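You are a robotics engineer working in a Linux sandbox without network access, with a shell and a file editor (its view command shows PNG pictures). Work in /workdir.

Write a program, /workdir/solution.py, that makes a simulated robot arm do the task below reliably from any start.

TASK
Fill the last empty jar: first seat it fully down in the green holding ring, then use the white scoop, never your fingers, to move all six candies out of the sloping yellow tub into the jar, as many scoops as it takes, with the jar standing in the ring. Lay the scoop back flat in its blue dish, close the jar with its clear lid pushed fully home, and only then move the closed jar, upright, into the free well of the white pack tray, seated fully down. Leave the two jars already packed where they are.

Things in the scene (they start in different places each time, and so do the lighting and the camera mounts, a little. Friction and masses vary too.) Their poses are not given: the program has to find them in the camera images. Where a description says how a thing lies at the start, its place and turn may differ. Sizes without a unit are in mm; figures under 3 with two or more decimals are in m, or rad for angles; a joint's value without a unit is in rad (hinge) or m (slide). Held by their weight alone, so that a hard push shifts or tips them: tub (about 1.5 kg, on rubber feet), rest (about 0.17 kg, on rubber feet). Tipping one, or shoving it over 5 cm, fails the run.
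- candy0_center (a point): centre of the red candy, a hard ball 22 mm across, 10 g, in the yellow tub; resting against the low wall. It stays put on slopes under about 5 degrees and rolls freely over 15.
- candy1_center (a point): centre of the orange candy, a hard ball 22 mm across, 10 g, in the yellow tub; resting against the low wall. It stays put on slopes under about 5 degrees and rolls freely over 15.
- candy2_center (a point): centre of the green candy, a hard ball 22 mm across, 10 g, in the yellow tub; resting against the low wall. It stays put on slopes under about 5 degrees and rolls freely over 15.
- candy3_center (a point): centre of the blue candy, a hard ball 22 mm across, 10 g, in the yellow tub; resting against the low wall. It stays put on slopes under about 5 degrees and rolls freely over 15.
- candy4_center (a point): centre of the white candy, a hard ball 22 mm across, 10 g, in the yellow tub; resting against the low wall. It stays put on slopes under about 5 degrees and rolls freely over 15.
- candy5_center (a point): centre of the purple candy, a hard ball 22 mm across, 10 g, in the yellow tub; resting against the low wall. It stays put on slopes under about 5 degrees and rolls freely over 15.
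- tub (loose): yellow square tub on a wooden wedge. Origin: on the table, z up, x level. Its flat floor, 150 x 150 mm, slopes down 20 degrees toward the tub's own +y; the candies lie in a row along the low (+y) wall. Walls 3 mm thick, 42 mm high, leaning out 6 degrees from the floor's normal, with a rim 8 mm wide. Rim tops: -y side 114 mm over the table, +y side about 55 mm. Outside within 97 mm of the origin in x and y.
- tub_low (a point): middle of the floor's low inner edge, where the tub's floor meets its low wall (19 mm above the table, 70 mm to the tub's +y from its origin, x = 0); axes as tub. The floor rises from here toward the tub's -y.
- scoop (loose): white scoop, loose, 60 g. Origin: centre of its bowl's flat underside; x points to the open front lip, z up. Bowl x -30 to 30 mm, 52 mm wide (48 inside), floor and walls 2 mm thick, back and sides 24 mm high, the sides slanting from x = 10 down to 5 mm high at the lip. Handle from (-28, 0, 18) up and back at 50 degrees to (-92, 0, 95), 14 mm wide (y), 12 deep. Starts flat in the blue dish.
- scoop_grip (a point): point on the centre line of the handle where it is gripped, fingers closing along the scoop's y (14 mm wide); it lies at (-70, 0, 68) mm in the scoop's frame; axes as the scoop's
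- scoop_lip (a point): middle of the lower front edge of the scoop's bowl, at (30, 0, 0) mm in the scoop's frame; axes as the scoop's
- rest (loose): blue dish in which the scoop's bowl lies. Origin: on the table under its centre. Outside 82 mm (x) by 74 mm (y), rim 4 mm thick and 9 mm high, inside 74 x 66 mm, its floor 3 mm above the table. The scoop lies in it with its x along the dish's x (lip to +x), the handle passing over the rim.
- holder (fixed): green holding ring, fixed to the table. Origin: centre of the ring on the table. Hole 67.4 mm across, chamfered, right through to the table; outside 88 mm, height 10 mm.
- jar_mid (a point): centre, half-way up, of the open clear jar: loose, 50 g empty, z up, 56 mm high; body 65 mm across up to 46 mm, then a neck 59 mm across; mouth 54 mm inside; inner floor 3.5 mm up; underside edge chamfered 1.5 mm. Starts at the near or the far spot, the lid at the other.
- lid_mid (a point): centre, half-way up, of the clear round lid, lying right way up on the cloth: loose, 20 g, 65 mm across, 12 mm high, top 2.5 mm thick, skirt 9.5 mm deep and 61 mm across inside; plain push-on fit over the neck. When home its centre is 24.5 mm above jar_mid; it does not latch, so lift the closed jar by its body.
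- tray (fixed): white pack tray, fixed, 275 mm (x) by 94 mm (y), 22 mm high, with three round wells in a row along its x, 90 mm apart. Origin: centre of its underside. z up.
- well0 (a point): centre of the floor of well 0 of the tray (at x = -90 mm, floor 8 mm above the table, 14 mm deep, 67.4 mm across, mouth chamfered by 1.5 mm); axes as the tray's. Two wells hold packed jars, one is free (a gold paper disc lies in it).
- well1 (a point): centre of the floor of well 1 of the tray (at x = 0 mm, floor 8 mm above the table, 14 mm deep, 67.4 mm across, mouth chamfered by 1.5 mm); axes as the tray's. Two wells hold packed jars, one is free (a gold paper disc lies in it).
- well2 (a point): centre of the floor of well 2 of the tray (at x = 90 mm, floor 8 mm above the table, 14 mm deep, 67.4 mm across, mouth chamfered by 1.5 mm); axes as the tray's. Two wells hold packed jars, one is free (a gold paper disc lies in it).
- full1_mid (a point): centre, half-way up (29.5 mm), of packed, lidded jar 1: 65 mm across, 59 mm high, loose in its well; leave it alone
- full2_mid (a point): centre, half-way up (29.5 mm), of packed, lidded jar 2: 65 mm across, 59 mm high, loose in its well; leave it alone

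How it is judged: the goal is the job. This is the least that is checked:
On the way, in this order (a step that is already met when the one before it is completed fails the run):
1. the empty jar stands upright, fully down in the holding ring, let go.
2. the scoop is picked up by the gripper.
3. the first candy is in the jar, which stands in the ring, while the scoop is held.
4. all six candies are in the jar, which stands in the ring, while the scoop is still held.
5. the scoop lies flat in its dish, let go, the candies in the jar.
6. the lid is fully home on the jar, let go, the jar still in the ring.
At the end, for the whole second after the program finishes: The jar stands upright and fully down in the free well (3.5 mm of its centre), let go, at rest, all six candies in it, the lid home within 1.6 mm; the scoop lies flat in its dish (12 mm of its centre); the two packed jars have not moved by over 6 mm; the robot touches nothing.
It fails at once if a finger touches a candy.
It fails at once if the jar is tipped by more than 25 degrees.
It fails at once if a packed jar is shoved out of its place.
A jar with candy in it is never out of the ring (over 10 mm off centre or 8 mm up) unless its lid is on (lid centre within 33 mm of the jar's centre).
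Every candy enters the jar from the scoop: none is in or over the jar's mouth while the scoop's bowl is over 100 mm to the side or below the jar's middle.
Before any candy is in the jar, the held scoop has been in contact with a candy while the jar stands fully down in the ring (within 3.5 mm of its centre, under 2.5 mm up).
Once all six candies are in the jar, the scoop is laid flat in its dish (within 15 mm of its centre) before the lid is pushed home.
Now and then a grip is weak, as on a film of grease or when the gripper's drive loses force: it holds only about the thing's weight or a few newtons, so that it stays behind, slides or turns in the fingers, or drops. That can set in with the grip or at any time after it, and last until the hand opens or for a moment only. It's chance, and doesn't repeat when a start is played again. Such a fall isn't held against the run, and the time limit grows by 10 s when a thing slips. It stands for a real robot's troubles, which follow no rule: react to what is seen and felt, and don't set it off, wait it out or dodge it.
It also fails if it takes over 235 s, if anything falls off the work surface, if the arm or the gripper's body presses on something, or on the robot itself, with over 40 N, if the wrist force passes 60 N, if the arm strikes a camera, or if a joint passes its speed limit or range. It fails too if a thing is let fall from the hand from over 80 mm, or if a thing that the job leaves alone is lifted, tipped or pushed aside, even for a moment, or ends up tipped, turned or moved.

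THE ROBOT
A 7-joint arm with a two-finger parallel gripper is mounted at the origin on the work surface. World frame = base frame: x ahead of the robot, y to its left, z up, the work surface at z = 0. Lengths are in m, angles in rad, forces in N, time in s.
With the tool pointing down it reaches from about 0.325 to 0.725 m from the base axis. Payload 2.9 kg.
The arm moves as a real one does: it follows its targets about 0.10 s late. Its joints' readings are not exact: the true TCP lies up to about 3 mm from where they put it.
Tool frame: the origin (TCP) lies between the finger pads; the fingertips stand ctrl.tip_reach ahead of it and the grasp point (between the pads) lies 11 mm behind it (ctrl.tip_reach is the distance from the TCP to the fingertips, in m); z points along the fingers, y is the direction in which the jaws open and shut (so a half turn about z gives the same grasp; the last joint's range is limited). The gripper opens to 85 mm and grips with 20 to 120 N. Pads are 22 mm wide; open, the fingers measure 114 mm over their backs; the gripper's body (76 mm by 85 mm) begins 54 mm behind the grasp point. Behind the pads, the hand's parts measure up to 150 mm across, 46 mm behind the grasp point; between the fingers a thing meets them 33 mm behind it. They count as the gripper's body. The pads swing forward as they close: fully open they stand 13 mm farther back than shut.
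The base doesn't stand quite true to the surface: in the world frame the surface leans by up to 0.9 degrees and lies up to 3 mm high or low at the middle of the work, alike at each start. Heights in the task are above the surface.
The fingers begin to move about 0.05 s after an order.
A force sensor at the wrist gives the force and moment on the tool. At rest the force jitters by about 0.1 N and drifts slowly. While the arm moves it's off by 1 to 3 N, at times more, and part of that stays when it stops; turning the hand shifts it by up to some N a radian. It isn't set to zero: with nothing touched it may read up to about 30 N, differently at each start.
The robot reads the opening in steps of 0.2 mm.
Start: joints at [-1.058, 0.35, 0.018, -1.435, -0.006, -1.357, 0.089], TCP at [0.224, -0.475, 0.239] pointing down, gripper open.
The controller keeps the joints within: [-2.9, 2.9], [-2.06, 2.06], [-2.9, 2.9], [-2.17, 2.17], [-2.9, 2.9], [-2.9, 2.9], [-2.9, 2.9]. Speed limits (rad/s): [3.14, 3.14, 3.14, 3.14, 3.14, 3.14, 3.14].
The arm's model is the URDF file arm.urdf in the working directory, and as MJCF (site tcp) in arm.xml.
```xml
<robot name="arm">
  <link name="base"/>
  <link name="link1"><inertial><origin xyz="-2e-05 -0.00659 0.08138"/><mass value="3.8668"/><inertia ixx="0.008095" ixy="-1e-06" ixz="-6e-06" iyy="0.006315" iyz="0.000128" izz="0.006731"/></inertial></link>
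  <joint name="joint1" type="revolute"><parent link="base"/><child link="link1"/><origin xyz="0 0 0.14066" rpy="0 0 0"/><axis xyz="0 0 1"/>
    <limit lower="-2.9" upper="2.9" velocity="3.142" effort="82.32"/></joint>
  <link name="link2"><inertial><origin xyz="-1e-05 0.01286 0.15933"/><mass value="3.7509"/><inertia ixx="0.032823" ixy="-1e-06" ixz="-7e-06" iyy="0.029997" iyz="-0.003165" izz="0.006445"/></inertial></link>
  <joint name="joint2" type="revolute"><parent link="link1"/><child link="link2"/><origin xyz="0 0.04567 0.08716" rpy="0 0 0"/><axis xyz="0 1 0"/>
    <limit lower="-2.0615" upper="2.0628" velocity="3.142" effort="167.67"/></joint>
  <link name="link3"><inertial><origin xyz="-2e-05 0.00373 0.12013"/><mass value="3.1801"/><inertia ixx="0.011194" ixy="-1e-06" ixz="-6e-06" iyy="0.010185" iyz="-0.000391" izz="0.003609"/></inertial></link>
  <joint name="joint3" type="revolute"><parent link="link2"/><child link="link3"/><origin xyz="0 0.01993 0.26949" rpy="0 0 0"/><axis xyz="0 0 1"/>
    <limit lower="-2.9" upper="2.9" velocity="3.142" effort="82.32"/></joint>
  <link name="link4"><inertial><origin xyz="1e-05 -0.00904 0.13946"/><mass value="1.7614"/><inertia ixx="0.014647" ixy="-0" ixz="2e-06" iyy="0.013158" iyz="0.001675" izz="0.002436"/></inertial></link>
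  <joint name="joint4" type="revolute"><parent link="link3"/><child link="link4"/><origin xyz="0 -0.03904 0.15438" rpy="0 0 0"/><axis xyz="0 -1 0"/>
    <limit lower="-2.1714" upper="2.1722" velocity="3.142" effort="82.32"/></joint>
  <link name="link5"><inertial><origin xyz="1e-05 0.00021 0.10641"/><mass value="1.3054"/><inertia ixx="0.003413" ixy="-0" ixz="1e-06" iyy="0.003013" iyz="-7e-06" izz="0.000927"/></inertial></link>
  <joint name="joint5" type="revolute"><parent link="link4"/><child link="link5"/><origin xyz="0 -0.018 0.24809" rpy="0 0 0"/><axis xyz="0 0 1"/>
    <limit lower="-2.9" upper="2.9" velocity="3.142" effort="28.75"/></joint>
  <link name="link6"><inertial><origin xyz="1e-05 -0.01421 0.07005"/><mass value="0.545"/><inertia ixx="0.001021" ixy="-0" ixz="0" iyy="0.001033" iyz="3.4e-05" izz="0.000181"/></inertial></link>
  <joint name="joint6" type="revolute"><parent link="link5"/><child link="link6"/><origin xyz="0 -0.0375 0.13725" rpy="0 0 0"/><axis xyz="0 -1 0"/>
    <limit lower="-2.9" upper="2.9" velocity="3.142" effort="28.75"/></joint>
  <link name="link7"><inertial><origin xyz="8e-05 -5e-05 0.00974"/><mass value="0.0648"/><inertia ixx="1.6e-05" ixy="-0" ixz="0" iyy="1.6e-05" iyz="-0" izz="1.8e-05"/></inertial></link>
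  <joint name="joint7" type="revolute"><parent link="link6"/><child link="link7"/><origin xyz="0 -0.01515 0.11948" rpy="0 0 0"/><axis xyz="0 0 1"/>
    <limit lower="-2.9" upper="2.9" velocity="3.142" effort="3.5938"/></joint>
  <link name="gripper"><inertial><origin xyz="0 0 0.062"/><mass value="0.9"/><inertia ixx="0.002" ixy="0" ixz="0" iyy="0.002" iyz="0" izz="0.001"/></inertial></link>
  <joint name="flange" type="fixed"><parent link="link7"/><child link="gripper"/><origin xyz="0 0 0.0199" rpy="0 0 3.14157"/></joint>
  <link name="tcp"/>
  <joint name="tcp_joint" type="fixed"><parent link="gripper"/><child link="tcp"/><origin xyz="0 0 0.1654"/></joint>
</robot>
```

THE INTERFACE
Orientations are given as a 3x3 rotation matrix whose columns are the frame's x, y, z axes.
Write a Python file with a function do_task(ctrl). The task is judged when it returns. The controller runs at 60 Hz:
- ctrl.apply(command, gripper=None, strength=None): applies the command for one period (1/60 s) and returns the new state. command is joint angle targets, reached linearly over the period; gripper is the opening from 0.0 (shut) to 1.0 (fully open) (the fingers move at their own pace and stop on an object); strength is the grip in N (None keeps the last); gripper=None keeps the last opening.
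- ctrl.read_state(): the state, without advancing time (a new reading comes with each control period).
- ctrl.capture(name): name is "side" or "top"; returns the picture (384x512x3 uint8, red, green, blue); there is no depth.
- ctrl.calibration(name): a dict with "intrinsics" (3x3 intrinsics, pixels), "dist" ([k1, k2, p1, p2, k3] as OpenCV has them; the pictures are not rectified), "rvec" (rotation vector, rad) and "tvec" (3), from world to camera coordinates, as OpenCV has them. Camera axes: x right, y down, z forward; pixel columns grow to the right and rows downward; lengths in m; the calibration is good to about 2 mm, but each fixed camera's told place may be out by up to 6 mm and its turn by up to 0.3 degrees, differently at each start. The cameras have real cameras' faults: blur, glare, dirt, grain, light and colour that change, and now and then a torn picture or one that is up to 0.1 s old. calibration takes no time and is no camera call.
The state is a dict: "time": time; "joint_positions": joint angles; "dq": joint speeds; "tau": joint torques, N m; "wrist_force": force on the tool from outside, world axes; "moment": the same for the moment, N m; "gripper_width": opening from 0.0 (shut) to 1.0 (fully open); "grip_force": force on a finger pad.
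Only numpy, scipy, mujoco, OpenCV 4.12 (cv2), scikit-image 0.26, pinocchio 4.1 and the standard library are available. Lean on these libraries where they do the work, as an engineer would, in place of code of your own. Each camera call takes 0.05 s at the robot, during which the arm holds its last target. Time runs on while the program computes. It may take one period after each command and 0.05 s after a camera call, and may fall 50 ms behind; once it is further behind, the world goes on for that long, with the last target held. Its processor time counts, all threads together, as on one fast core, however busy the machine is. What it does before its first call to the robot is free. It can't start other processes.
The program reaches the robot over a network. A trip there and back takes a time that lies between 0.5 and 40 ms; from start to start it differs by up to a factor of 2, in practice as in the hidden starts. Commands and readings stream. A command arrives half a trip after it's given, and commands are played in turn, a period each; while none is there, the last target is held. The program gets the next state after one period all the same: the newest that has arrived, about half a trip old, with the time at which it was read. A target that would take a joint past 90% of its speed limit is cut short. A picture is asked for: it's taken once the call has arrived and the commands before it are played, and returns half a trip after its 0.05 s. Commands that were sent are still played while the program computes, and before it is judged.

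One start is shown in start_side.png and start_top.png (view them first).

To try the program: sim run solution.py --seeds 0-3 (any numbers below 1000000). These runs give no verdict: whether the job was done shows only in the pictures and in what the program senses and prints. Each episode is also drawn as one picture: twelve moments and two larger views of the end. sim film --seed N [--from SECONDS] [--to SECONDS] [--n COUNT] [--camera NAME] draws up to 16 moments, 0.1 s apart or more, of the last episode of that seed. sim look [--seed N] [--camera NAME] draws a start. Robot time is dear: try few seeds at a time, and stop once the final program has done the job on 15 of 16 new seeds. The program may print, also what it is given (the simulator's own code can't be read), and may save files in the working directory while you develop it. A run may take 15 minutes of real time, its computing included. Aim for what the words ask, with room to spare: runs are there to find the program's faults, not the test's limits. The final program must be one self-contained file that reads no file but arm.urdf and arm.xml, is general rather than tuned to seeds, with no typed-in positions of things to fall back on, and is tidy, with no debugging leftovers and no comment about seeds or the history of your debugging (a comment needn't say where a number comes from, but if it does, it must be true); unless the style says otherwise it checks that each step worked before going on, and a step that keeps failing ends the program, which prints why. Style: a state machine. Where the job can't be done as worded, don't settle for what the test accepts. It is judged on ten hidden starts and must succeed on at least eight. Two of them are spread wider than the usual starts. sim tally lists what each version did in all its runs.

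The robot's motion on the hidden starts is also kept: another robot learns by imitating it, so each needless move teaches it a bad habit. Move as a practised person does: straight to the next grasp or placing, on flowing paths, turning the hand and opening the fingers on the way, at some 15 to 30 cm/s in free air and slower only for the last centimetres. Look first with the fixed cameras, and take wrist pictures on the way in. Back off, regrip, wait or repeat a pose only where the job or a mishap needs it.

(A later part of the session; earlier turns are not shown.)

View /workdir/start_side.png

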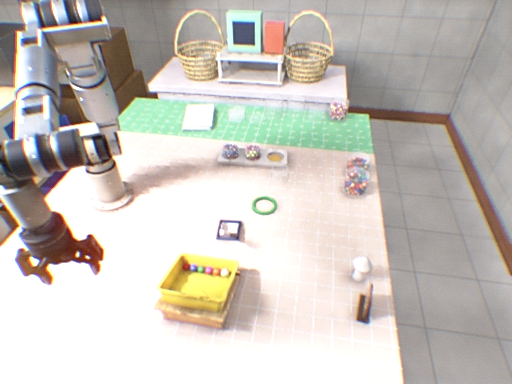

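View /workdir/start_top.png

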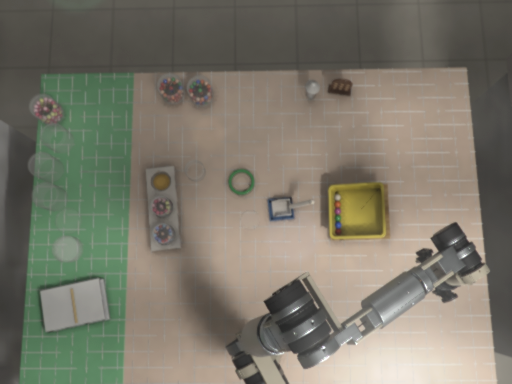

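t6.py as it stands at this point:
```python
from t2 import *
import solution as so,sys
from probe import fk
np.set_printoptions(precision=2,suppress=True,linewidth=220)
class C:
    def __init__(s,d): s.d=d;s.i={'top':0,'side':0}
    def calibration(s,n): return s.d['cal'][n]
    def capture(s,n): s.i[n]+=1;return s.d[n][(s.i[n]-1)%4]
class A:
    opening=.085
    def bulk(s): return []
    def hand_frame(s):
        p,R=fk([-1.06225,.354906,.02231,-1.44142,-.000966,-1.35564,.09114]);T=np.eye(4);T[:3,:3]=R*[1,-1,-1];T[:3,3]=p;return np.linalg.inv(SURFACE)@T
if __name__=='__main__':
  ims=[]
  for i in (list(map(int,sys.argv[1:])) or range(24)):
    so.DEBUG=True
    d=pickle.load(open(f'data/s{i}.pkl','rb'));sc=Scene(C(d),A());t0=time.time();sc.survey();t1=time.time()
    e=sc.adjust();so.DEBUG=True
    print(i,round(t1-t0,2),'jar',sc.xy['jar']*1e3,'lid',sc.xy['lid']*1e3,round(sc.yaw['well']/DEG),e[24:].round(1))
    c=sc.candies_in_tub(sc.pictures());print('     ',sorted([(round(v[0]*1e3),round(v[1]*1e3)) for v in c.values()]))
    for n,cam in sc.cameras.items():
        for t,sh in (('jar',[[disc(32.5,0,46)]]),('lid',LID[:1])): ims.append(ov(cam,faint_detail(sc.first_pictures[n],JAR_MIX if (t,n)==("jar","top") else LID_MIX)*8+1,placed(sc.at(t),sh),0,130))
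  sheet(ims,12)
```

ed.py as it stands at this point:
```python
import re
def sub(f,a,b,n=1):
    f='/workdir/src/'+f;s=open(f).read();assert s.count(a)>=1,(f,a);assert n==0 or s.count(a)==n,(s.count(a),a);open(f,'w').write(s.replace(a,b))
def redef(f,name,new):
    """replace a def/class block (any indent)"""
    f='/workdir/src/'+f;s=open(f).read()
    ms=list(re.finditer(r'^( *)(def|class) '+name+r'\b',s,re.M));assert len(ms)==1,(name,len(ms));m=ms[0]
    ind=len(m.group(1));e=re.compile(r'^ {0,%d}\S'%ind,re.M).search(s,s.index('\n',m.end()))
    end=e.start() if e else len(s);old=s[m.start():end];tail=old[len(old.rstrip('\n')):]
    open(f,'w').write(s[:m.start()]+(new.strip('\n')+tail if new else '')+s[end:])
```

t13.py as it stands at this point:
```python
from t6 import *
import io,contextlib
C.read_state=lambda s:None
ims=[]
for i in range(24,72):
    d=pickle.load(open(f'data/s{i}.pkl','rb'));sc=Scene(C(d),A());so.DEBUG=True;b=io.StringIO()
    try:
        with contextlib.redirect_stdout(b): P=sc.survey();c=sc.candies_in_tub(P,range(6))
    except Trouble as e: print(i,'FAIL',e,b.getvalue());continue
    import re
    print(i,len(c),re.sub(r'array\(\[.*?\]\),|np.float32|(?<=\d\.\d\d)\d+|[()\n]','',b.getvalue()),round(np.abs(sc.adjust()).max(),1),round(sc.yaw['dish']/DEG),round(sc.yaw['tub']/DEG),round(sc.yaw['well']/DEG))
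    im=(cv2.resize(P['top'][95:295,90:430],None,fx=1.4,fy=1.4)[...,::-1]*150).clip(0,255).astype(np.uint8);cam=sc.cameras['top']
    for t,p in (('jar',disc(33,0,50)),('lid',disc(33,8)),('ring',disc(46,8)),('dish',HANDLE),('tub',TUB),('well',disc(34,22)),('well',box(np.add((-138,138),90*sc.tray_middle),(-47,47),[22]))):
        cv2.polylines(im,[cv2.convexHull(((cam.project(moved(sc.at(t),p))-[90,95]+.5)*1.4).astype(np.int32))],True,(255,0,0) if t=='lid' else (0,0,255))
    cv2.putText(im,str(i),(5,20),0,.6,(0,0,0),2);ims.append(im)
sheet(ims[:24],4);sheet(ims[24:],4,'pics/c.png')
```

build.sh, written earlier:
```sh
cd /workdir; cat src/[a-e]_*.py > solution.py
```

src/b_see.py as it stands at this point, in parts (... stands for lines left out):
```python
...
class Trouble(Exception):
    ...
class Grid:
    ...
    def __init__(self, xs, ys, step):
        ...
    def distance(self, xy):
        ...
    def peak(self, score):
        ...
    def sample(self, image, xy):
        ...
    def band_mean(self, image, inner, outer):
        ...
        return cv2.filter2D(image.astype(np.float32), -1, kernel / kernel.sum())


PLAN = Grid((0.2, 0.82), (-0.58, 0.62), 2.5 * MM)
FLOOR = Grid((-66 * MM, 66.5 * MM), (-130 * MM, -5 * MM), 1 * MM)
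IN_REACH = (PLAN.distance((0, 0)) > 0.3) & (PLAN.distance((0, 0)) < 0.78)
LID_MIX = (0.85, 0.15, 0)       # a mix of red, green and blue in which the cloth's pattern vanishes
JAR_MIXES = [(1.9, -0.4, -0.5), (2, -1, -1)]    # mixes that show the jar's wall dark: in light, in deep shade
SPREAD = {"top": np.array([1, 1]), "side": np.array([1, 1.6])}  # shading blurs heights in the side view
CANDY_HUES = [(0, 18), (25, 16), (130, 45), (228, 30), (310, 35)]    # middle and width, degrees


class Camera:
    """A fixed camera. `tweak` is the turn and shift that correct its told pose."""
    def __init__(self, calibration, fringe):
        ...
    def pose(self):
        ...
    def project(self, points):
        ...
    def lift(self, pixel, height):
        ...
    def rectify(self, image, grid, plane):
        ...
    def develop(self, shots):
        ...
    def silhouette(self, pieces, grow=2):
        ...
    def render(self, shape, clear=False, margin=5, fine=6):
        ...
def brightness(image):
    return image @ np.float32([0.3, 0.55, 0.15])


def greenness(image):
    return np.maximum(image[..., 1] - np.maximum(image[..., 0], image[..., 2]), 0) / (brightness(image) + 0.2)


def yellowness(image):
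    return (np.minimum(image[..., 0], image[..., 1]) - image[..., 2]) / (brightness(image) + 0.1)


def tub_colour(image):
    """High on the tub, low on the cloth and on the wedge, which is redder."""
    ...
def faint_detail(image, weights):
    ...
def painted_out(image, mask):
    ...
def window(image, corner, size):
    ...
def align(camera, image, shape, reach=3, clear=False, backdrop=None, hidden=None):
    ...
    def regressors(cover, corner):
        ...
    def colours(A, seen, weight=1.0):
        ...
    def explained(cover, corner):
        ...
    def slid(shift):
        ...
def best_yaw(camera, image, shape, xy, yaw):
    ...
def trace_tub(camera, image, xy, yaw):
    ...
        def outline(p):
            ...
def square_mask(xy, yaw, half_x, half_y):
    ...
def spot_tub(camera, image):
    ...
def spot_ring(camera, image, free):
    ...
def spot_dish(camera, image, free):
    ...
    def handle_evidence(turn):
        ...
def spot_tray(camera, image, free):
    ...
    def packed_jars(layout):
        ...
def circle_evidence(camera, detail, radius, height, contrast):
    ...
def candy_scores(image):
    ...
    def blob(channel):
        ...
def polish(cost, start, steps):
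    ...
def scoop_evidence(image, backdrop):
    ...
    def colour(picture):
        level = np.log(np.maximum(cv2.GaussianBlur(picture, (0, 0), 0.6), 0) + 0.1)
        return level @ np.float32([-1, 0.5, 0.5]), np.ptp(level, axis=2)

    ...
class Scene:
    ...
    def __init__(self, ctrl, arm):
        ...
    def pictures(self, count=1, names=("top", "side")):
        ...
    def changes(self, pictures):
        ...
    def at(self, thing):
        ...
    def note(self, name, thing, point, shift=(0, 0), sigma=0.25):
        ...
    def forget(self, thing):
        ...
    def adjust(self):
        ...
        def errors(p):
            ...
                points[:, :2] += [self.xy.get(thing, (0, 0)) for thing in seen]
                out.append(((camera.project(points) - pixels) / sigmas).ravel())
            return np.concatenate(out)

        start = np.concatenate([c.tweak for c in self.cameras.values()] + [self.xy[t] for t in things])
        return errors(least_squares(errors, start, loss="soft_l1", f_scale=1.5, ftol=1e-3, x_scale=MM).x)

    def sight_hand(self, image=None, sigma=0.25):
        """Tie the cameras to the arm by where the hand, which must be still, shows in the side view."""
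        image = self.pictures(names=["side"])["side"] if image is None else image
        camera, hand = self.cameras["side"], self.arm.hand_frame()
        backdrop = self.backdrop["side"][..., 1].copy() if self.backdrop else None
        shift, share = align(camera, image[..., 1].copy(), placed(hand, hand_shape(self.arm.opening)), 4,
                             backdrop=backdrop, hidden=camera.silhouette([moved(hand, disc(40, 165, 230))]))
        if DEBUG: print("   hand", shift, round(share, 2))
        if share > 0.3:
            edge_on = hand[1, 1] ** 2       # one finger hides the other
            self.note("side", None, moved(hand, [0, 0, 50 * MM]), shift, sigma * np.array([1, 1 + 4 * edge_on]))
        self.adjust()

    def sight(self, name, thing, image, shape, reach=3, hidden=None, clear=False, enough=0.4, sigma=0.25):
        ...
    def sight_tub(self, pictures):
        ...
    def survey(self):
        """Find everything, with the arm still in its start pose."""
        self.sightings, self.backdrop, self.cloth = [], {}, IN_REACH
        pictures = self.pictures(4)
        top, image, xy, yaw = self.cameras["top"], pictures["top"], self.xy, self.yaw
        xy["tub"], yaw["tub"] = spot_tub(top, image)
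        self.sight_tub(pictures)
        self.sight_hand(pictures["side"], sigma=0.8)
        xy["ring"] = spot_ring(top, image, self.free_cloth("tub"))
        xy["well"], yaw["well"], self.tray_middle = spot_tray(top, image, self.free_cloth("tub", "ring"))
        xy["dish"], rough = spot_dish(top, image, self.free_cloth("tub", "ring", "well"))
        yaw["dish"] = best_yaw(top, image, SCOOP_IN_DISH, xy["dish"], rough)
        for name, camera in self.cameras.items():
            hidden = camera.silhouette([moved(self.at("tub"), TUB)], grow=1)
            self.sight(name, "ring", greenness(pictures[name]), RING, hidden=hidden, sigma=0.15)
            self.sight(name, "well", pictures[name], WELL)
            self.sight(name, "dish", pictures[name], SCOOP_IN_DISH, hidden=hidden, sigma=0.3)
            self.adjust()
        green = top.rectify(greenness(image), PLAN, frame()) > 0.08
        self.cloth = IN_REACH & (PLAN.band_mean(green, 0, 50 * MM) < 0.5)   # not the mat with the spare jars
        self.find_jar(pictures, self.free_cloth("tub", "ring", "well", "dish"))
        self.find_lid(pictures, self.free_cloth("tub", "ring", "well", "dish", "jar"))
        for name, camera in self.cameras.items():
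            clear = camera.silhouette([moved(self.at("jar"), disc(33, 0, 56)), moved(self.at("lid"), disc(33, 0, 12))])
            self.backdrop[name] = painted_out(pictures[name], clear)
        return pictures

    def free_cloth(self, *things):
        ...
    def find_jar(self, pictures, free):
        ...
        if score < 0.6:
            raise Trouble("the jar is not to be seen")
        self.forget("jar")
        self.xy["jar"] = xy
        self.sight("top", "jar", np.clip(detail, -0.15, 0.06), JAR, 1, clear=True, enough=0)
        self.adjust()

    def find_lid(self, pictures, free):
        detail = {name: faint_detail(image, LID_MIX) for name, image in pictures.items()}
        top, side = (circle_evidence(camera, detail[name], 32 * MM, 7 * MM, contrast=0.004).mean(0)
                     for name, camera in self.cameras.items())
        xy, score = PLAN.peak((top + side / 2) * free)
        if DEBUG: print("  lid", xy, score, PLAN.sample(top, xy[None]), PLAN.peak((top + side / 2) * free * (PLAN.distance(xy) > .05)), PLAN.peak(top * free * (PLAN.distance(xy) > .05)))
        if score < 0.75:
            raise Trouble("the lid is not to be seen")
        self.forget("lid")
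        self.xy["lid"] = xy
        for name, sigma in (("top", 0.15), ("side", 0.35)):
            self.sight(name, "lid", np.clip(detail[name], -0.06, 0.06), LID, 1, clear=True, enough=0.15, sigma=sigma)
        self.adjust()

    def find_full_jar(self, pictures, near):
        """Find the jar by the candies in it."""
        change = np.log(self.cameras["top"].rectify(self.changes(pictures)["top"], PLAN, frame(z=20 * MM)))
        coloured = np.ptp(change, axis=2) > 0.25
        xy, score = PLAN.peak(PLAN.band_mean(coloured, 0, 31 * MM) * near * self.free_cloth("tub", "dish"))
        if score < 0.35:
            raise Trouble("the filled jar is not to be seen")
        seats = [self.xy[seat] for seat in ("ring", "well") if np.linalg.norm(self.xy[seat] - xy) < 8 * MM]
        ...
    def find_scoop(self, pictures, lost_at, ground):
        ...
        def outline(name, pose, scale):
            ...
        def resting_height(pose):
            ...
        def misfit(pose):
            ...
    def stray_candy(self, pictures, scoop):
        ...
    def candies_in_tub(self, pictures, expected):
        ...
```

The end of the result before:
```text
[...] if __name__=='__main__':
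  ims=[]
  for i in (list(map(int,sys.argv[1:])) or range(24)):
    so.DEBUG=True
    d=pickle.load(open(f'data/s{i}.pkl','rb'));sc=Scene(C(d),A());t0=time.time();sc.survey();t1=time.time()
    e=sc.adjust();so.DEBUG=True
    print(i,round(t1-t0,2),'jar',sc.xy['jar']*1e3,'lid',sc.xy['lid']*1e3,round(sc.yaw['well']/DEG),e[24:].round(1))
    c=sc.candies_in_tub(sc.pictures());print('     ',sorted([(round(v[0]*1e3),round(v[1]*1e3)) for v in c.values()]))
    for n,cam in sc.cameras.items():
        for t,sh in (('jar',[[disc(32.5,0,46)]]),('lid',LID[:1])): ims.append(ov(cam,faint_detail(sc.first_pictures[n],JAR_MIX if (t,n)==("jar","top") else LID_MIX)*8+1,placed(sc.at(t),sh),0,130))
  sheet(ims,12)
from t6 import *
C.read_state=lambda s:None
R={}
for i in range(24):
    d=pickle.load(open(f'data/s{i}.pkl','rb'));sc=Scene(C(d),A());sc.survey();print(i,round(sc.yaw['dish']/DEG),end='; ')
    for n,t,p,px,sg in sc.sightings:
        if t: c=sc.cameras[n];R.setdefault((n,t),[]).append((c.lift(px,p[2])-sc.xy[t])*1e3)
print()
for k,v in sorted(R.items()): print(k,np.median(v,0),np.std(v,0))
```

```bash
cd /workdir && export OMP_NUM_THREADS=1 OPENBLAS_NUM_THREADS=1 && cat > t14.py <<'E'
from t6 import *
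C.read_state=lambda s:None
from multiprocessing import Pool
def f(i):
    d=pickle.load(open(f'data/s{i}.pkl','rb'));sc=Scene(C(d),A());P=sc.survey()
    xy,yaw=sc.xy['dish'],sc.yaw['dish']
    free=sc.free_cloth('tub','ring','well')
    # blueness
    out=[]
    tot=0
    for n,c in sc.cameras.items():
        im=P[n];b=(im[...,2]-im[...,0])/(brightness(im)+.2)
        b=np.clip(c.rectify(b,PLAN,frame(z=6*MM)),-.1,.3)
        s=PLAN.band_mean(b,0,42*MM)-PLAN.band_mean(b,58*MM,68*MM)
        tot=tot+s
    p,v=PLAN.peak(tot*free);p2,v2=PLAN.peak(tot*free*(PLAN.distance(p)>.08))
    if i==39: xy=p;yaw=75*DEG
    if i==65: yaw-=np.pi/2
    ev=[]
    for n,c in sc.cameras.items():
        L=np.log(np.maximum(P[n],0)+.1);e=[]
        for k in range(4):
            px=c.project(moved(frame(*xy,DISH_FLOOR,yaw+k*np.pi/2),np.mean(HANDLE_SLICES,axis=1)))[5:]
            t=px[-1]-px[0];nn=np.array([t[1],-t[0]])/np.linalg.norm(t)
            S=np.stack([cv2.remap(L,np.float32(px+o*nn)[None],None,1)[0] for o in range(-8,9)])
            w=4 if n=='top' else 5
            best=0
            for m in range(6,11):
                a,b=S[m]-S[m-w],S[m]-S[m+w]
                tint=np.minimum(a@[-1,.5,.5],b@[-1,.5,.5])
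                best=max(best,np.median(tint))
            e.append(best)
        ev.append(e)
    ev=np.array(ev)
    return f"{i} {(p-xy)/MM} {v:.3f} {v2:.3f} {ev[0]*100} {ev[1]*100} margin {100*(ev.sum(0)[0]-ev.sum(0)[1:].max()):.1f}"
with Pool(4) as p: print('\n'.join(p.map(f,range(72))))
E
python3 t14.py
```

```text
0 [-1.25  4.62] 0.325 0.122 [10.51  2.63  0.    2.61] [0.   0.32 1.92 0.  ] margin 7.6
1 [-3.76 -3.33] 0.313 0.113 [11.56  0.    0.    0.  ] [0.  0.  0.3 0. ] margin 11.3
2 [0.43 0.  ] 0.371 0.147 [14.98  0.64  0.36  0.13] [0.   0.43 0.   0.  ] margin 13.9
3 [ 1.28 -0.13] 0.287 0.087 [7.71 0.   1.75 0.  ] [0. 0. 0. 0.] margin 6.0
4 [-2.62 -1.93] 0.327 0.175 [8.44 0.   0.   5.51] [0.  0.  1.4 0. ] margin 2.9
5 [3.83 5.47] 0.194 0.092 [9.83 0.07 1.46 0.1 ] [0. 0. 0. 0.] margin 8.4
6 [1.02 0.06] 0.357 0.144 [12.08  3.52  3.43  3.62] [0.   0.1  0.46 0.  ] margin 8.2
7 [2.85 0.39] 0.326 0.138 [11.68  0.13  1.68  0.  ] [5.08 0.84 0.   0.  ] margin 15.1
8 [ 0.48 -0.68] 0.319 0.219 [9.3  0.   0.   0.02] [0.22 0.   1.43 0.  ] margin 8.1
9 [3.26 5.4 ] 0.203 0.108 [8.02 0.   0.   1.14] [0.   0.   0.   0.02] margin 6.9
10 [-1.66  2.45] 0.296 0.121 [11.22  2.08  0.16  0.03] [0. 0. 0. 0.] margin 9.1
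11 [-1.24  1.98] 0.287 0.113 [9.26 0.   0.   0.01] [0.   0.06 0.76 0.  ] margin 8.5
12 [-2.22  0.05] 0.352 0.125 [8.77 3.06 0.52 0.69] [7.09 0.   0.   0.  ] margin 12.8
13 [1.57 4.55] 0.339 0.078 [13.44  0.    0.    0.14] [0.   0.   0.88 0.  ] margin 12.6
14 [2.78 1.29] 0.342 0.093 [9.88 0.   3.23 0.  ] [0.8  0.   0.   0.16] margin 7.5
15 [2.04 0.13] 0.381 0.108 [10.52  2.62  0.    0.  ] [2.05 0.   1.9  0.  ] margin 9.9
16 [ 3.  -1.1] 0.369 0.150 [6.75 0.   0.57 0.06] [6.05 0.24 0.   0.  ] margin 12.2
17 [-0.9   1.93] 0.182 0.130 [11.94  1.22  1.65  0.05] [0. 0. 0. 0.] margin 10.3
18 [ 0.68 -0.6 ] 0.313 0.093 [10.2   0.    2.74  3.49] [1.92 0.   0.   0.  ] margin 8.6
19 [1.29 0.03] 0.394 0.127 [9.27 0.   3.99 0.  ] [0. 0. 0. 0.] margin 5.3
20 [-0.47 -0.84] 0.394 0.149 [9.57 6.33 4.19 2.01] [0.   0.   0.93 0.  ] margin 3.2
21 [1.36 2.02] 0.392 0.086 [14.37  1.38  0.    1.92] [0.   0.   1.29 0.  ] margin 12.5
22 [ 0.43 -0.39] 0.367 0.116 [12.81  0.    0.21  0.95] [0.   0.   0.62 0.  ] margin 11.9
23 [-0.36  5.04] 0.237 0.150 [5.59 0.   1.87 0.46] [0.   0.14 0.   0.  ] margin 3.7
24 [-0.89  0.14] 0.309 0.118 [15.61  0.    2.57  4.58] [0.   0.29 0.   0.11] margin 10.9
25 [2.27 0.76] 0.345 0.161 [9.89 4.29 0.   1.86] [4.94 0.59 2.16 0.  ] margin 9.9
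26 [-2.8 -3.7] 0.312 0.063 [10.73  0.    4.52  0.  ] [0. 0. 0. 0.] margin 6.2
27 [1.91 1.11] 0.308 0.127 [7.38 0.   0.   3.43] [0. 0. 0. 0.] margin 4.0
28 [ 2.55 -0.92] 0.341 0.186 [8.09 0.   0.   0.02] [0.   0.   0.55 0.  ] margin 7.5
29 [ 1.21 -0.84] 0.351 0.111 [11.34  3.65  0.    3.74] [0.   0.   1.36 0.  ] margin 7.6
30 [0.99 0.49] 0.424 0.087 [10.29  2.92  0.    2.29] [2.66 0.4  2.54 0.  ] margin 9.6
31 [0.21 0.29] 0.349 0.093 [10.57  0.    0.27  2.19] [0.   0.   0.17 0.  ] margin 8.4
32 [0.97 1.89] 0.308 0.092 [11.67  0.99  0.    4.95] [0. 0. 0. 0.] margin 6.7
33 [ 0.74 -0.85] 0.349 0.114 [14.95  0.    0.09  0.  ] [0.   0.   0.79 0.  ] margin 14.1
34 [2.47 2.12] 0.343 0.171 [10.2   3.86  0.    0.  ] [0.   0.92 2.49 0.  ] margin 5.4
35 [ 0.34 -1.54] 0.376 0.125 [11.6   0.66  1.2   0.  ] [1.14 0.68 0.82 0.95] margin 10.7
36 [ 1.8  -2.44] 0.361 0.121 [8.21 1.58 0.   0.16] [2.32 1.1  0.66 0.  ] margin 7.9
37 [2.54 4.65] 0.261 0.071 [10.37  0.    0.56  2.74] [0. 0. 0. 0.] margin 7.6
38 [4.28 0.16] 0.301 0.162 [10.26  0.    0.    0.05] [7.56 0.78 0.   0.  ] margin 17.0
39 [0. 0.] 0.269 0.107 [7.43 0.   0.55 0.  ] [0.06 0.   0.   0.54] margin 6.9
40 [-0.81  2.06] 0.272 0.107 [10.01  0.    0.43  2.  ] [0.   0.   0.89 0.  ] margin 8.0
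41 [ 1.7  -0.32] 0.350 0.132 [11.42  0.    0.    0.  ] [6.5  0.82 0.   0.  ] margin 17.1
42 [3.62 0.42] 0.381 0.172 [8.97 4.   0.   3.81] [0.   0.   0.44 0.7 ] margin 4.5
43 [-1.44  2.98] 0.315 0.164 [9.61 0.   0.   0.03] [1.08 0.09 0.69 0.  ] margin 10.0
44 [ 1.87 -1.42] 0.340 0.084 [11.65  2.7   0.    0.  ] [3.45 0.56 2.48 0.  ] margin 11.8
45 [-1.76  4.99] 0.183 0.085 [8.38 0.   0.   0.01] [0.   0.   0.19 0.  ] margin 8.2
46 [-0.03 -0.69] 0.360 0.120 [12.42  0.    1.09  0.  ] [1.01 0.   1.69 0.  ] margin 10.6
47 [0.4  1.82] 0.354 0.095 [11.89  2.79  0.    2.11] [0. 0. 0. 0.] margin 9.1
48 [0.97 0.89] 0.359 0.106 [13.6   0.    0.    0.99] [0.   0.   0.81 0.  ] margin 12.6
49 [3.58 0.73] 0.364 0.172 [13.64  0.    0.    0.  ] [0.   0.   2.54 0.05] margin 11.1
50 [-0.65  1.46] 0.399 0.153 [11.57  0.    0.    0.  ] [0. 0. 0. 0.] margin 11.6
51 [-2.44  7.98] 0.252 0.129 [15.34  1.39  0.04  2.09] [0. 0. 0. 0.] margin 13.2
52 [-0.77 -0.67] 0.381 0.174 [8.46 0.   0.   0.  ] [0.   0.   0.76 0.24] margin 7.7
53 [0.3  0.67] 0.381 0.100 [8.73 3.91 1.08 0.  ] [0.   0.36 1.75 0.  ] margin 4.5
54 [-3.7   3.09] 0.352 0.077 [10.2  0.   1.5  0. ] [4.97 0.   1.26 0.04] margin 12.4
55 [-3.23 -0.88] 0.348 0.114 [9.68 0.   0.   1.51] [0.   0.   1.17 0.  ] margin 8.2
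56 [1.55 1.36] 0.332 0.086 [11.86  0.96  1.07  0.  ] [2.88 0.   0.   0.03] margin 13.7
57 [0.04 0.63] 0.314 0.144 [12.6   2.12  0.    0.  ] [0.   0.23 1.07 0.  ] margin 10.3
58 [-2.95  0.27] 0.361 0.109 [9.6  0.86 0.   0.28] [0.   0.68 1.03 0.  ] margin 8.1
59 [1.11 1.69] 0.356 0.134 [12.91  0.    0.    0.  ] [0.   0.21 0.17 0.12] margin 12.7
60 [-2.07  1.13] 0.386 0.149 [11.35  0.    0.    0.  ] [8.44 0.96 0.   0.  ] margin 18.8
61 [-0.28  0.59] 0.359 0.140 [10.05  0.    0.    1.69] [0. 0. 0. 0.] margin 8.4
62 [-0.85  1.96] 0.324 0.120 [8.41 0.   0.07 0.  ] [0.   0.   1.25 0.  ] margin 7.1
63 [2.19 3.23] 0.314 0.089 [12.72  0.02  0.22  0.07] [0. 0. 0. 0.] margin 12.5
64 [-3.09  2.76] 0.353 0.081 [11.75  0.    0.98  0.  ] [0.   0.   0.15 0.12] margin 10.6
65 [-1.1   1.27] 0.429 0.118 [11.6   0.    0.    0.07] [0.   0.   1.85 0.  ] margin 9.8
66 [ 0.51 -0.86] 0.318 0.156 [9.55 0.   0.   0.  ] [0.   0.08 1.01 0.5 ] margin 8.5
67 [-0.64  0.66] 0.336 0.121 [10.85  0.    1.12  3.44] [0.   2.33 0.   0.  ] margin 7.4
68 [1.42 0.19] 0.392 0.165 [10.53  1.22  0.3   1.33] [6.9  0.62 0.   1.09] margin 15.0
69 [-1.03 -0.74] 0.395 0.136 [12.43  0.    2.    0.  ] [0.   0.   0.62 0.  ] margin 9.8
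70 [-2.44  2.55] 0.384 0.148 [8.47 0.   3.84 2.56] [0.   0.73 0.   0.  ] margin 4.6
71 [2.88 2.43] 0.166 0.145 [9.1  1.06 1.17 0.  ] [0. 0. 0. 0.] margin 7.9
```

```bash
cd /workdir && export OMP_NUM_THREADS=1 OPENBLAS_NUM_THREADS=1 && cat > e1.py <<'E'
from ed import *
f='src/b_see.py'
redef(f,'spot_dish','''def spot_dish(cameras, pictures, free):
    """Rough place and yaw of the dish: a dark blue frame around the pale bowl, broken by the handle."""
    top, level = cameras["top"], brightness(pictures["top"])
    blue = sum(np.clip(camera.rectify(blueness(pictures[name]), PLAN, frame(z=6 * MM)), -0.1, 0.3)
               for name, camera in cameras.items())
    blue = PLAN.band_mean(blue, 0, 42 * MM) - PLAN.band_mean(blue, 58 * MM, 68 * MM)
    plan = top.rectify(level, PLAN, frame(z=8 * MM))
    dark = np.clip(1 - plan / (cv2.morphologyEx(plan, cv2.MORPH_CLOSE, np.ones((11, 11))) + 0.01), 0, 0.5)
    cells = np.moveaxis(np.mgrid[-24:25, -24:25], 0, -1) * PLAN.step
    found = []
    for yaw in np.arange(0, 90, 7.5) * DEG:
        size = np.maximum(np.abs(cells @ heading(yaw)), np.abs(cells @ heading(yaw + np.pi / 2)))
        rim, bowl = (size > 30 * MM) & (size < 38 * MM), size < 22 * MM
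        score = cv2.filter2D(dark, -1, rim / rim.sum() - bowl / bowl.sum()) + blue
        found.append((*PLAN.peak(score * free), yaw))
    xy, score, yaw = max(found, key=lambda f: f[1])
    if score < 0.2:
        raise Trouble("the dish is not to be seen")
    tint = faint_detail(pictures["top"], SCOOP_MIX)

    def handle_evidence(turn):
        def along_handle(image, beside=0.0):
            line = moved(frame(*xy, DISH_FLOOR, turn) @ frame(y=beside), np.mean(HANDLE_SLICES, axis=1))
            return ndimage.map_coordinates(image, top.project(line).T[::-1], order=1)

        flanks = np.maximum(along_handle(tint, 16 * MM), along_handle(tint, -16 * MM))
        return along_handle(level)[1:3].min() + 8 * np.median((along_handle(tint) - flanks)[4:])

    if DEBUG: print("  dish", score, np.sort([handle_evidence(t) for t in yaw + np.arange(4) * np.pi / 2])[2:])
    return xy, wrapped(max(yaw + np.arange(4) * np.pi / 2, key=handle_evidence))
''')
sub(f,'spot_dish(top, image, self','spot_dish(self.cameras, pictures, self')
sub(f,'def yellowness(image):','''def blueness(image):
    return (image[..., 2] - image[..., 0]) / (brightness(image) + 0.2)


def yellowness(image):''')
sub(f,'JAR_MIXES = ','SCOOP_MIX = (-1, 0.5, 0.5)      # a mix in which the scoop, less red than the cloth, stands out\nJAR_MIXES = ')
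sub(f,'np.float32([-1, 0.5, 0.5])','np.float32(SCOOP_MIX)')
sub(f,'def sight_hand(self, image=None, sigma=0.25):','def sight_hand(self, image=None, reach=4, sigma=0.25):')
sub(f,'hand_shape(self.arm.opening)), 4,','hand_shape(self.arm.opening)), reach,')
sub(f,'self.sight_hand(pictures["side"], sigma=0.8)','self.sight_hand(pictures["side"], reach=5, sigma=0.8)')
redef(f,'find_lid','''    def find_lid(self, pictures, free):
        """Returns whether no other place looks nearly as much like the lid."""
        detail = {name: faint_detail(image, LID_MIX) for name, image in pictures.items()}
        top, side = (circle_evidence(camera, detail[name], 32 * MM, 7 * MM, contrast=0.004).mean(0)
                     for name, camera in self.cameras.items())
        likeness = (top + side / 2) * free
        xy, score = PLAN.peak(likeness)
        if DEBUG: print("  lid", xy, score, likeness[PLAN.distance(xy) > 50 * MM].max())
        if score < 0.6:
            raise Trouble("the lid is not to be seen")
        self.forget("lid")
        self.xy["lid"] = xy
        for name, sigma in (("top", 0.15), ("side", 0.35)):
            self.sight(name, "lid", np.clip(detail[name], -0.06, 0.06), LID, 1, clear=True, enough=0.15, sigma=sigma)
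        self.adjust()
        return likeness[PLAN.distance(xy) > 50 * MM].max() < 0.75 * score
''')
sub(f,'''        self.find_lid(pictures, self.free_cloth("tub", "ring", "well", "dish", "jar"))
''','''        free = self.free_cloth("tub", "ring", "well", "dish", "jar")
        if not self.find_lid(pictures, free):       # more pictures quieten the grain
            self.find_lid(self.pictures(14), free)
''')
E
python3 e1.py && sh build.sh && cat > t13.py <<'E'
from t6 import *
import io,contextlib,re
from multiprocessing import Pool
C.read_state=lambda s:None
def f(i):
    d=pickle.load(open(f'data/s{i}.pkl','rb'));sc=Scene(C(d),A());so.DEBUG=True;b=io.StringIO()
    try:
        with contextlib.redirect_stdout(b): P=sc.survey();c=sc.candies_in_tub(P,range(6))
    except Trouble as e: return (i,'FAIL',e,b.getvalue())
    return (i,len(c),re.sub(r'\[ ?0\.\d+ +-?0\.\d+ *\] |array\(\[.*?\]\),|np.float\d\d|(?<=\d\.\d\d)\d+|[()\n]','',b.getvalue())[:-32],round(np.abs(sc.adjust()).max(),1),round(sc.yaw['dish']/DEG),round(sc.yaw['tub']/DEG),round(sc.yaw['well']/DEG))
with Pool(4) as p:
    for r in p.map(f,range(72)): print(*r)
E
python3 t13.py
```

```text
24 6    hand [0.48 2.65] 0.81  jar [ 0.98,  0.62]  lid [0.69 0.19] 1.40 [0.92]  0.83  0.58[0.51 0.55 0.54 0.55 0.46 0.57] 1.3 81 -25 6
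25 6    hand [ 1.67 -2.54] 0.8  jar [ 0.98,  0.65]  lid [0.34 0.26] 1.16 [0.87]  0.70  0.59[0.47 0.56 0.47 0.53 0.46 0.58] 1.1 74 13 3
26 6    hand [1.8  1.15] 0.78  jar [ 0.98,  0.75]  lid [0.5 0.1] 0.92 [0.92]  0.62  0.57[0.47 0.58 0.41 0.49 0.39 0.55] 1.3 92 5 2
27 6    hand [ 1.08 -0.47] 0.8  jar [ 0.99,  0.53]  lid [0.54 0.16] 1.37 [0.94]  0.66  0.62[0.5  0.55 0.36 0.34 0.46 0.55] 1.9 99 -17 -4
28 6    hand [ 2.01 -1.43] 0.8  jar [ 0.99,  0.60]  lid [0.67 0.2 ] 1.28 [0.94]  0.64  0.52[0.5  0.58 0.37 0.48 0.43 0.56] 1.6 89 -14 6
29 6    hand [ 1.45 -0.6 ] 0.85  jar [ 0.99,  0.56]  lid [0.45 0.19] 1.33 [0.91]  0.63  0.57[0.47 0.55 0.35 0.49 0.38 0.53] 1.7 91 -20 10
30 6    hand [ 1.82 -0.06] 0.83  jar [ 0.99,  0.90]  lid [0.69 0.09] 1.42 [0.97]  0.72  0.46[0.43 0.58 0.48 0.53 0.43 0.59] 1.1 73 6 4
31 6    hand [-2.51  0.32] 0.81  jar [ 0.81,  0.93]  lid [0.44 0.13] 0.95 [0.77]  0.88  0.72[0.48 0.56 0.43 0.49 0.39 0.58] 2.0 96 4 0
32 6    hand [ 1.99 -1.52] 0.82  jar [ 0.94,  0.67]  lid [0.72 0.08] 1.46 [0.97]  0.68  0.55[0.45 0.54 0.53 0.58 0.53 0.55] 1.7 93 -40 4
33 6    hand [1.04 1.1 ] 0.81  jar [ 0.97,  0.81]  lid [0.69 0.06] 1.46 [0.98]  0.69  0.57[0.43 0.59 0.53 0.57 0.47 0.58] 1.7 93 -21 2
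34 6    hand [ 2.05 -2.15] 0.78  jar [ 0.98,  0.68]  lid [0.43 0.12] 1.21 [0.81]  0.64  0.56[0.42 0.56 0.48 0.53 0.41 0.57] 1.8 80 11 0
35 6    hand [1.02 0.76] 0.84  jar [ 0.99,  0.88]  lid [0.58 0.18] 1.31 [0.89]  0.66  0.59[0.41 0.58 0.49 0.57 0.48 0.37] 2.1 72 39 10
36 6    hand [-1.71 -1.31] 0.81  jar [ 0.99,  0.65]  lid [0.61 0.05] 1.41 [0.95]  0.70  0.64[0.5  0.59 0.49 0.55 0.44 0.49] 1.2 71 -15 12
37 6    hand [ 0.9  -0.15] 0.81  jar [ 0.98,  0.62]  lid [0.61 0.15] 1.38 [0.92]  0.58  0.47[0.54 0.61 0.41 0.54 0.46 0.51] 1.1 79 7 -7
38 6    hand [ 1.5  -2.07] 0.8  jar [ 0.96,  0.62]  lid [0.66 0.07] 1.42 [0.97]  0.61  0.57[0.5  0.53 0.47 0.55 0.42 0.56] 1.4 73 -21 -6
39 6    hand [2.99 0.86] 0.79  jar [ 0.99,  0.63]  lid [0.49 0.14] 1.24 [0.83]  0.67  0.59[0.53 0.6  0.54 0.55 0.44 0.59] 1.5 -158 -13 6
40 6    hand [ 2.95 -2.83] 0.83  jar [ 0.96,  0.65]  lid [0.4  0.15] 1.28 [0.84]  0.62  0.56[0.51 0.59 0.5  0.54 0.46 0.54] 1.7 79 17 -6
41 6    hand [-1.77  0.49] 0.63  jar [ 0.98,  0.64]  lid [0.69 0.2 ] 1.36 [0.92]  0.63  0.57[0.5  0.58 0.49 0.54 0.4  0.58] 1.4 75 17 -4
42 6    hand [ 1.94 -1.59] 0.8  jar [ 0.99,  0.77]  lid [0.45 0.06] 1.21 [0.87]  0.74  0.58[0.47 0.6  0.46 0.54 0.39 0.57] 1.0 86 21 7
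43 6    hand [3.22 0.48] 0.82  jar [ 0.99,  0.72]  lid [0.46 0.16] 1.32 [0.89]  0.68  0.51[0.5  0.58 0.54 0.57 0.45 0.53] 1.6 88 30 -6
44 6    hand [-0.3   1.61] 0.61  jar [ 0.99,  0.59]  lid [0.68 0.23] 1.39 [0.93]  0.64  0.57[0.49 0.6  0.56 0.5  0.47 0.55] 0.9 77 -19 2
45 6    hand [ 0.24 -0.28] 0.8  jar [ 0.98,  0.69]  lid [0.58 0.14] 0.88 [0.87]  0.63  0.56[0.43 0.56 0.53 0.57 0.41 0.49] 2.4 81 14 -3
46 6    hand [ 2.22 -1.91] 0.76  jar [ 0.97,  0.92]  lid [0.64 0.16] 1.12 [0.96]  0.84  0.62[0.53 0.56 0.53 0.59 0.5  0.61] 1.3 87 1 0
47 6    hand [ 1.73 -0.32] 0.83  jar [ 0.98,  0.56]  lid [0.54 0.21] 1.31 [0.87]  0.73  0.60[0.51 0.52 0.5  0.56 0.47 0.58] 1.2 106 -43 3
48 6    hand [ 0.15 -1.33] 0.77  jar [ 0.99,  0.78]  lid [0.62 0.13] 1.37 [0.91]  0.63  0.58[0.5  0.56 0.5  0.55 0.48 0.53] 1.2 98 -2 12
49 6    hand [1.38 0.94] 0.82  jar [ 0.99,  0.60]  lid [0.46 0.2 ] 1.32 [0.89]  0.76  0.61[0.46 0.59 0.54 0.54 0.48 0.54] 3.2 98 -19 -3
50 6    hand [1.1  1.21] 0.82  jar [ 0.99,  0.84]  lid [0.35 0.25] 1.24 [0.95]  0.75  0.58[0.46 0.55 0.42 0.56 0.48 0.58] 1.8 93 22 0
51 6    hand [-2.71  0.98] 0.74  jar [ 0.98,  0.68]  lid [0.4  0.14] 1.07 [0.86]  0.69  0.56[0.53 0.55 0.54 0.59 0.45 0.56] 6.6 98 -11 2
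52 6    hand [ 4.25 -0.83] 0.81  jar [ 0.98,  0.95]  lid [0.69 0.09] 1.37 [0.96]  0.59  0.51[0.44 0.55 0.47 0.51 0.47 0.59] 1.3 93 -34 0
53 6    hand [ 0.1  -1.85] 0.83  jar [ 0.99,  0.52]  lid [0.41 0.24] 1.30 [0.95]  0.63  0.53[0.44 0.6  0.49 0.51 0.4  0.6 ] 1.3 96 -10 9
54 6    hand [ 1.2  -1.48] 0.8  jar [ 0.93,  0.69]  lid [0.4  0.22] 1.36 [0.96]  0.69  0.56[0.48 0.59 0.54 0.47 0.45 0.57] 1.6 73 -4 -6
55 6    hand [ 0.53 -1.36] 0.84  jar [ 0.99,  0.75]  lid [0.39 0.2 ] 1.26 [0.85]  0.63  0.59[0.46 0.56 0.51 0.52 0.42 0.53] 1.4 80 7 4
56 6    hand [1.18 1.5 ] 0.84  jar [ 0.97,  0.54]  lid [0.55 0.09] 1.37 [0.88]  0.67  0.57[0.48 0.57 0.47 0.53 0.41 0.55] 1.2 71 -6 7
57 6    hand [0.21 1.05] 0.84  jar [ 0.99,  0.77]  lid [0.67 0.22] 1.39 [0.94]  0.63  0.56[0.47 0.58 0.56 0.57 0.39 0.59] 1.1 77 -26 12
58 6    hand [3.05 0.72] 0.84  jar [ 0.99,  0.74]  lid [0.61 0.09] 1.45 [0.97]  0.78  0.62[0.45 0.54 0.42 0.53 0.38 0.56] 1.1 101 -22 -6
59 6    hand [ 2.23 -1.53] 0.82  jar [ 0.99,  0.50]  lid [0.47 0.26] 1.20 [0.84]  0.73  0.64[0.53 0.59 0.52 0.58 0.42 0.53] 1.0 106 -11 0
60 6    hand [-0.76  0.98] 0.82  jar [ 0.99,  0.78]  lid [0.43 0.23] 1.30 [0.9]  0.72  0.65[0.51 0.59 0.49 0.56 0.52 0.6 ] 1.5 76 22 0
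61 6    hand [-1.74  0.66] 0.82  jar [ 1.0,  0.70]  lid [0.48 0.13] 1.24 [0.88]  0.67  0.57[0.56 0.56 0.58 0.58 0.54 0.56] 2.0 82 0 2
62 6    hand [0.08 0.51] 0.84  jar [ 0.96,  0.79]  lid [0.5  0.21] 1.35 [0.91]  0.81  0.60[0.51 0.55 0.55 0.53 0.47 0.29] 1.3 91 -15 2
63 6    hand [-2.53 -2.28] 0.82  jar [ 0.99,  0.63]  lid [0.54 0.03] 1.36 [0.87]  0.76  0.56[0.47 0.56 0.53 0.56 0.47 0.53] 1.9 96 9 0
64 6    hand [-1.04  1.23] 0.83  jar [ 0.99,  0.62]  lid [0.38 0.18] 1.28 [0.81]  0.62  0.49[0.47 0.57 0.47 0.56 0.41 0.51] 1.2 102 23 3
65 6    hand [-0.15  0.58] 0.82  jar [ 0.99,  0.77]  lid [0.62 0.11] 1.17 [0.79]  0.69  0.63[0.47 0.56 0.52 0.55 0.45 0.58] 1.1 -177 -13 -4
66 6    hand [3.1  0.33] 0.84  jar [ 0.99,  0.67]  lid [0.51 0.23] 1.23 [0.9]  0.71  0.54[0.45 0.58 0.45 0.53 0.38 0.54] 1.3 92 -3 3
67 6    hand [-0.68  0.8 ] 0.83  jar [ 0.99,  0.75]  lid [0.41 0.19] 1.16 [0.73]  0.67  0.52[0.57 0.59 0.56 0.58 0.51 0.55] 1.2 84 7 -7
68 6    hand [ 2.47 -1.13] 0.79  jar [ 0.98,  0.72]  lid [0.57 0.07] 1.21 [0.83]  0.74  0.60[0.27 0.53 0.41 0.47 0.3  0.59] 1.8 78 -4 -6
69 6    hand [3.11 1.03] 0.84  jar [ 0.99,  0.69]  lid [0.68 0.21] 1.24 [0.89]  0.71  0.59[0.5  0.53 0.46 0.55 0.51 0.59] 2.0 88 -20 6
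70 6    hand [ 3.06 -1.47] 0.84  jar [ 0.96,  0.77]  lid [0.55 0.24] 1.26 [0.92]  0.69  0.52[0.53 0.59 0.51 0.56 0.45 0.6 ] 1.4 103 16 7
71 6    hand [ 0.34 -0.01] 0.79  jar [ 0.99,  0.82]  lid [0.44 0.24] 0.88 [0.89]  0.58  0.57[0.27 0.52 0.27 0.29 0.28 0.42] 3.5 76 6 7
Traceback (most recent call last):
  File "/workdir/e1.py", line 3, in <module>
    redef(f,'spot_dish','''def spot_dish(cameras, pictures, free):
    ~~~~~^^^^^^^^^^^^^^^^^^^^^^^^^^^^^^^^^^^^^^^^^^^^^^^^^^^^^^^^^
  File "/workdir/ed.py", line 6, in redef
    f='/workdir/src/'+f;s=open(f).read()
                          ~~~~^^^
FileNotFoundError: [Errno 2] No such file or directory: '/workdir/src/src/b_see.py'
```

```bash
cd /workdir && export OMP_NUM_THREADS=1 OPENBLAS_NUM_THREADS=1 && sed -i "s#src/b_see#b_see#" e1.py && python3 e1.py && sh build.sh; cat > t13.py <<'E'
from t6 import *
import io,contextlib,re
from multiprocessing import Pool
C.read_state=lambda s:None
def f(i):
    d=pickle.load(open(f'data/s{i}.pkl','rb'));sc=Scene(C(d),A());so.DEBUG=True;b=io.StringIO()
    try:
        with contextlib.redirect_stdout(b): P=sc.survey();c=sc.candies_in_tub(P,range(6))
    except Trouble as e: return (i,'FAIL',e,b.getvalue())
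    e=sc.adjust();S=[s for n in sc.cameras for s in sc.sightings if s[0]==n];k=np.abs(e).argmax()
    return (i,len(c),re.sub(r'(?<=\d\.\d\d)\d+','',[l for l in b.getvalue().split('\n') if 'dish' in l][0]),round(sc.yaw['dish']/DEG),(round(e[k],1),S[(k-12)//2][:2]) if abs(e[k])>2.3 else '',[ (n,t) for n in sc.cameras for t in sc.xy if (n,t) not in [s[:2] for s in S] and t!='jar'])
with Pool(4) as p:
    for r in p.map(f,range(72)): print(*r)
E
python3 t13.py
```

```text
0 6   dish 0.70 [0.74 2.08] 89  []
1 6   dish 0.65 [0.32 1.96] 90  []
2 6   dish 0.76 [0.6  2.56] 85  []
3 6   dish 0.64 [0.5  1.85] 83  []
4 6   dish 0.69 [0.15 1.58] 87  []
5 6   dish 0.58 [0.52 2.04] 75 (np.float64(-3.2), ('side', 'dish')) [('side', 'lid')]
6 6   dish 0.75 [0.85 1.61] 87  []
7 6   dish 0.65 [0.73 1.97] 98  []
8 6   dish 0.67 [0.51 1.14] 87  []
9 6   dish 0.56 [0.82 1.05] 69  []
10 6   dish 0.69 [0.55 1.64] 78  []
11 6   dish 0.59 [0.49 1.59] 86  []
12 6   dish 0.68 [0.91 1.28] 73  []
13 6   dish 0.70 [0.21 1.92] 87  []
14 6   dish 0.69 [0.52 1.64] 102  []
15 6   dish 0.72 [0.64 1.62] 80  []
16 6   dish 0.70 [0.63 1.53] 76  []
17 6   dish 0.56 [0.36 1.71] 93  []
18 6   dish 0.68 [0.47 1.33] 79  [('side', 'lid')]
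19 6   dish 0.74 [0.85 1.48] 89  []
20 6   dish 0.76 [0.75 1.43] 95  []
21 6   dish 0.70 [0.64 1.97] 85  []
22 6   dish 0.70 [0.43 1.84] 100  []
23 6   dish 0.56 [0.77 1.4 ] 87  []
24 6   dish 0.70 [0.65 2.42] 81  []
25 6   dish 0.70 [0.77 1.3 ] 74  [('side', 'lid')]
26 6   dish 0.69 [0.8  1.86] 92  [('side', 'lid')]
27 6   dish 0.62 [0.38 0.66] 99  []
28 6   dish 0.67 [0.39 1.33] 89  []
29 6   dish 0.69 [0.59 2.08] 91  []
30 6   dish 0.79 [0.45 1.48] 73  []
31 6   dish 0.71 [0.41 1.57] 96  []
32 6   dish 0.71 [0.69 1.68] 93  []
33 6   dish 0.73 [0.6 2.5] 93  []
34 6   dish 0.69 [0.69 1.56] 80  []
35 6   dish 0.73 [0.48 0.73] 71  []
36 6   dish 0.70 [0.52 1.47] 72  []
37 6   dish 0.64 [0.64 1.85] 80  []
38 6   dish 0.62 [0.42 1.47] 73  []
39 6   dish 0.41 [0.74 1.33] 72  []
40 6   dish 0.66 [0.5  2.07] 79  []
41 6   dish 0.67 [0.67 1.81] 75  []
42 6   dish 0.70 [0.94 1.28] 86  [('side', 'lid')]
43 6   dish 0.72 [0.52 1.81] 88  []
44 6   dish 0.70 [0.67 2.26] 77  []
45 6   dish 0.55 [0.38 1.57] 81 (np.float64(2.4), ('side', 'well')) [('side', 'lid')]
46 6   dish 0.69 [0.55 1.32] 87  []
47 6   dish 0.71 [0.52 1.96] 106  []
48 6   dish 0.74 [0.53 2.41] 98  []
49 6   dish 0.71 [0.33 0.4 ] -173 (np.float64(-2.8), ('side', 'tub')) [('top', 'dish')]
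50 6   dish 0.76 [0.33 1.19] 93  []
51 6   dish 0.64 [0.46 2.63] 98 (np.float64(6.6), ('side', 'lid')) []
52 6   dish 0.70 [0.6  1.14] 93  []
53 6   dish 0.73 [0.73 1.34] 96  []
54 6   dish 0.72 [0.31 1.98] 73  []
55 6   dish 0.73 [0.37 1.96] 80  []
56 6   dish 0.70 [0.5  1.61] 71  []
57 6   dish 0.69 [0.64 2.32] 77  []
58 6   dish 0.72 [0.4  1.54] 101  []
59 6   dish 0.69 [0.38 1.83] 106  []
60 6   dish 0.74 [0.47 1.33] 76  []
61 6   dish 0.69 [0.54 2.02] 82  []
62 6   dish 0.66 [0.4  1.48] 91  []
63 6   dish 0.62 [0.55 0.98] 96  []
64 6   dish 0.73 [0.56 2.33] 102  []
65 6   dish 0.75 [0.46 1.11] 91  []
66 6   dish 0.72 [0.36 1.29] 92  []
67 6   dish 0.74 [0.57 2.03] 84  []
68 6   dish 0.74 [0.74 0.94] 78  [('side', 'lid')]
69 6   dish 0.72 [0.46 1.65] 88  []
70 6   dish 0.76 [0.65 1.42] 103  []
71 6   dish 0.56 [0.7  1.82] 76 (np.float64(3.5), ('side', 'well')) [('side', 'lid')]
```

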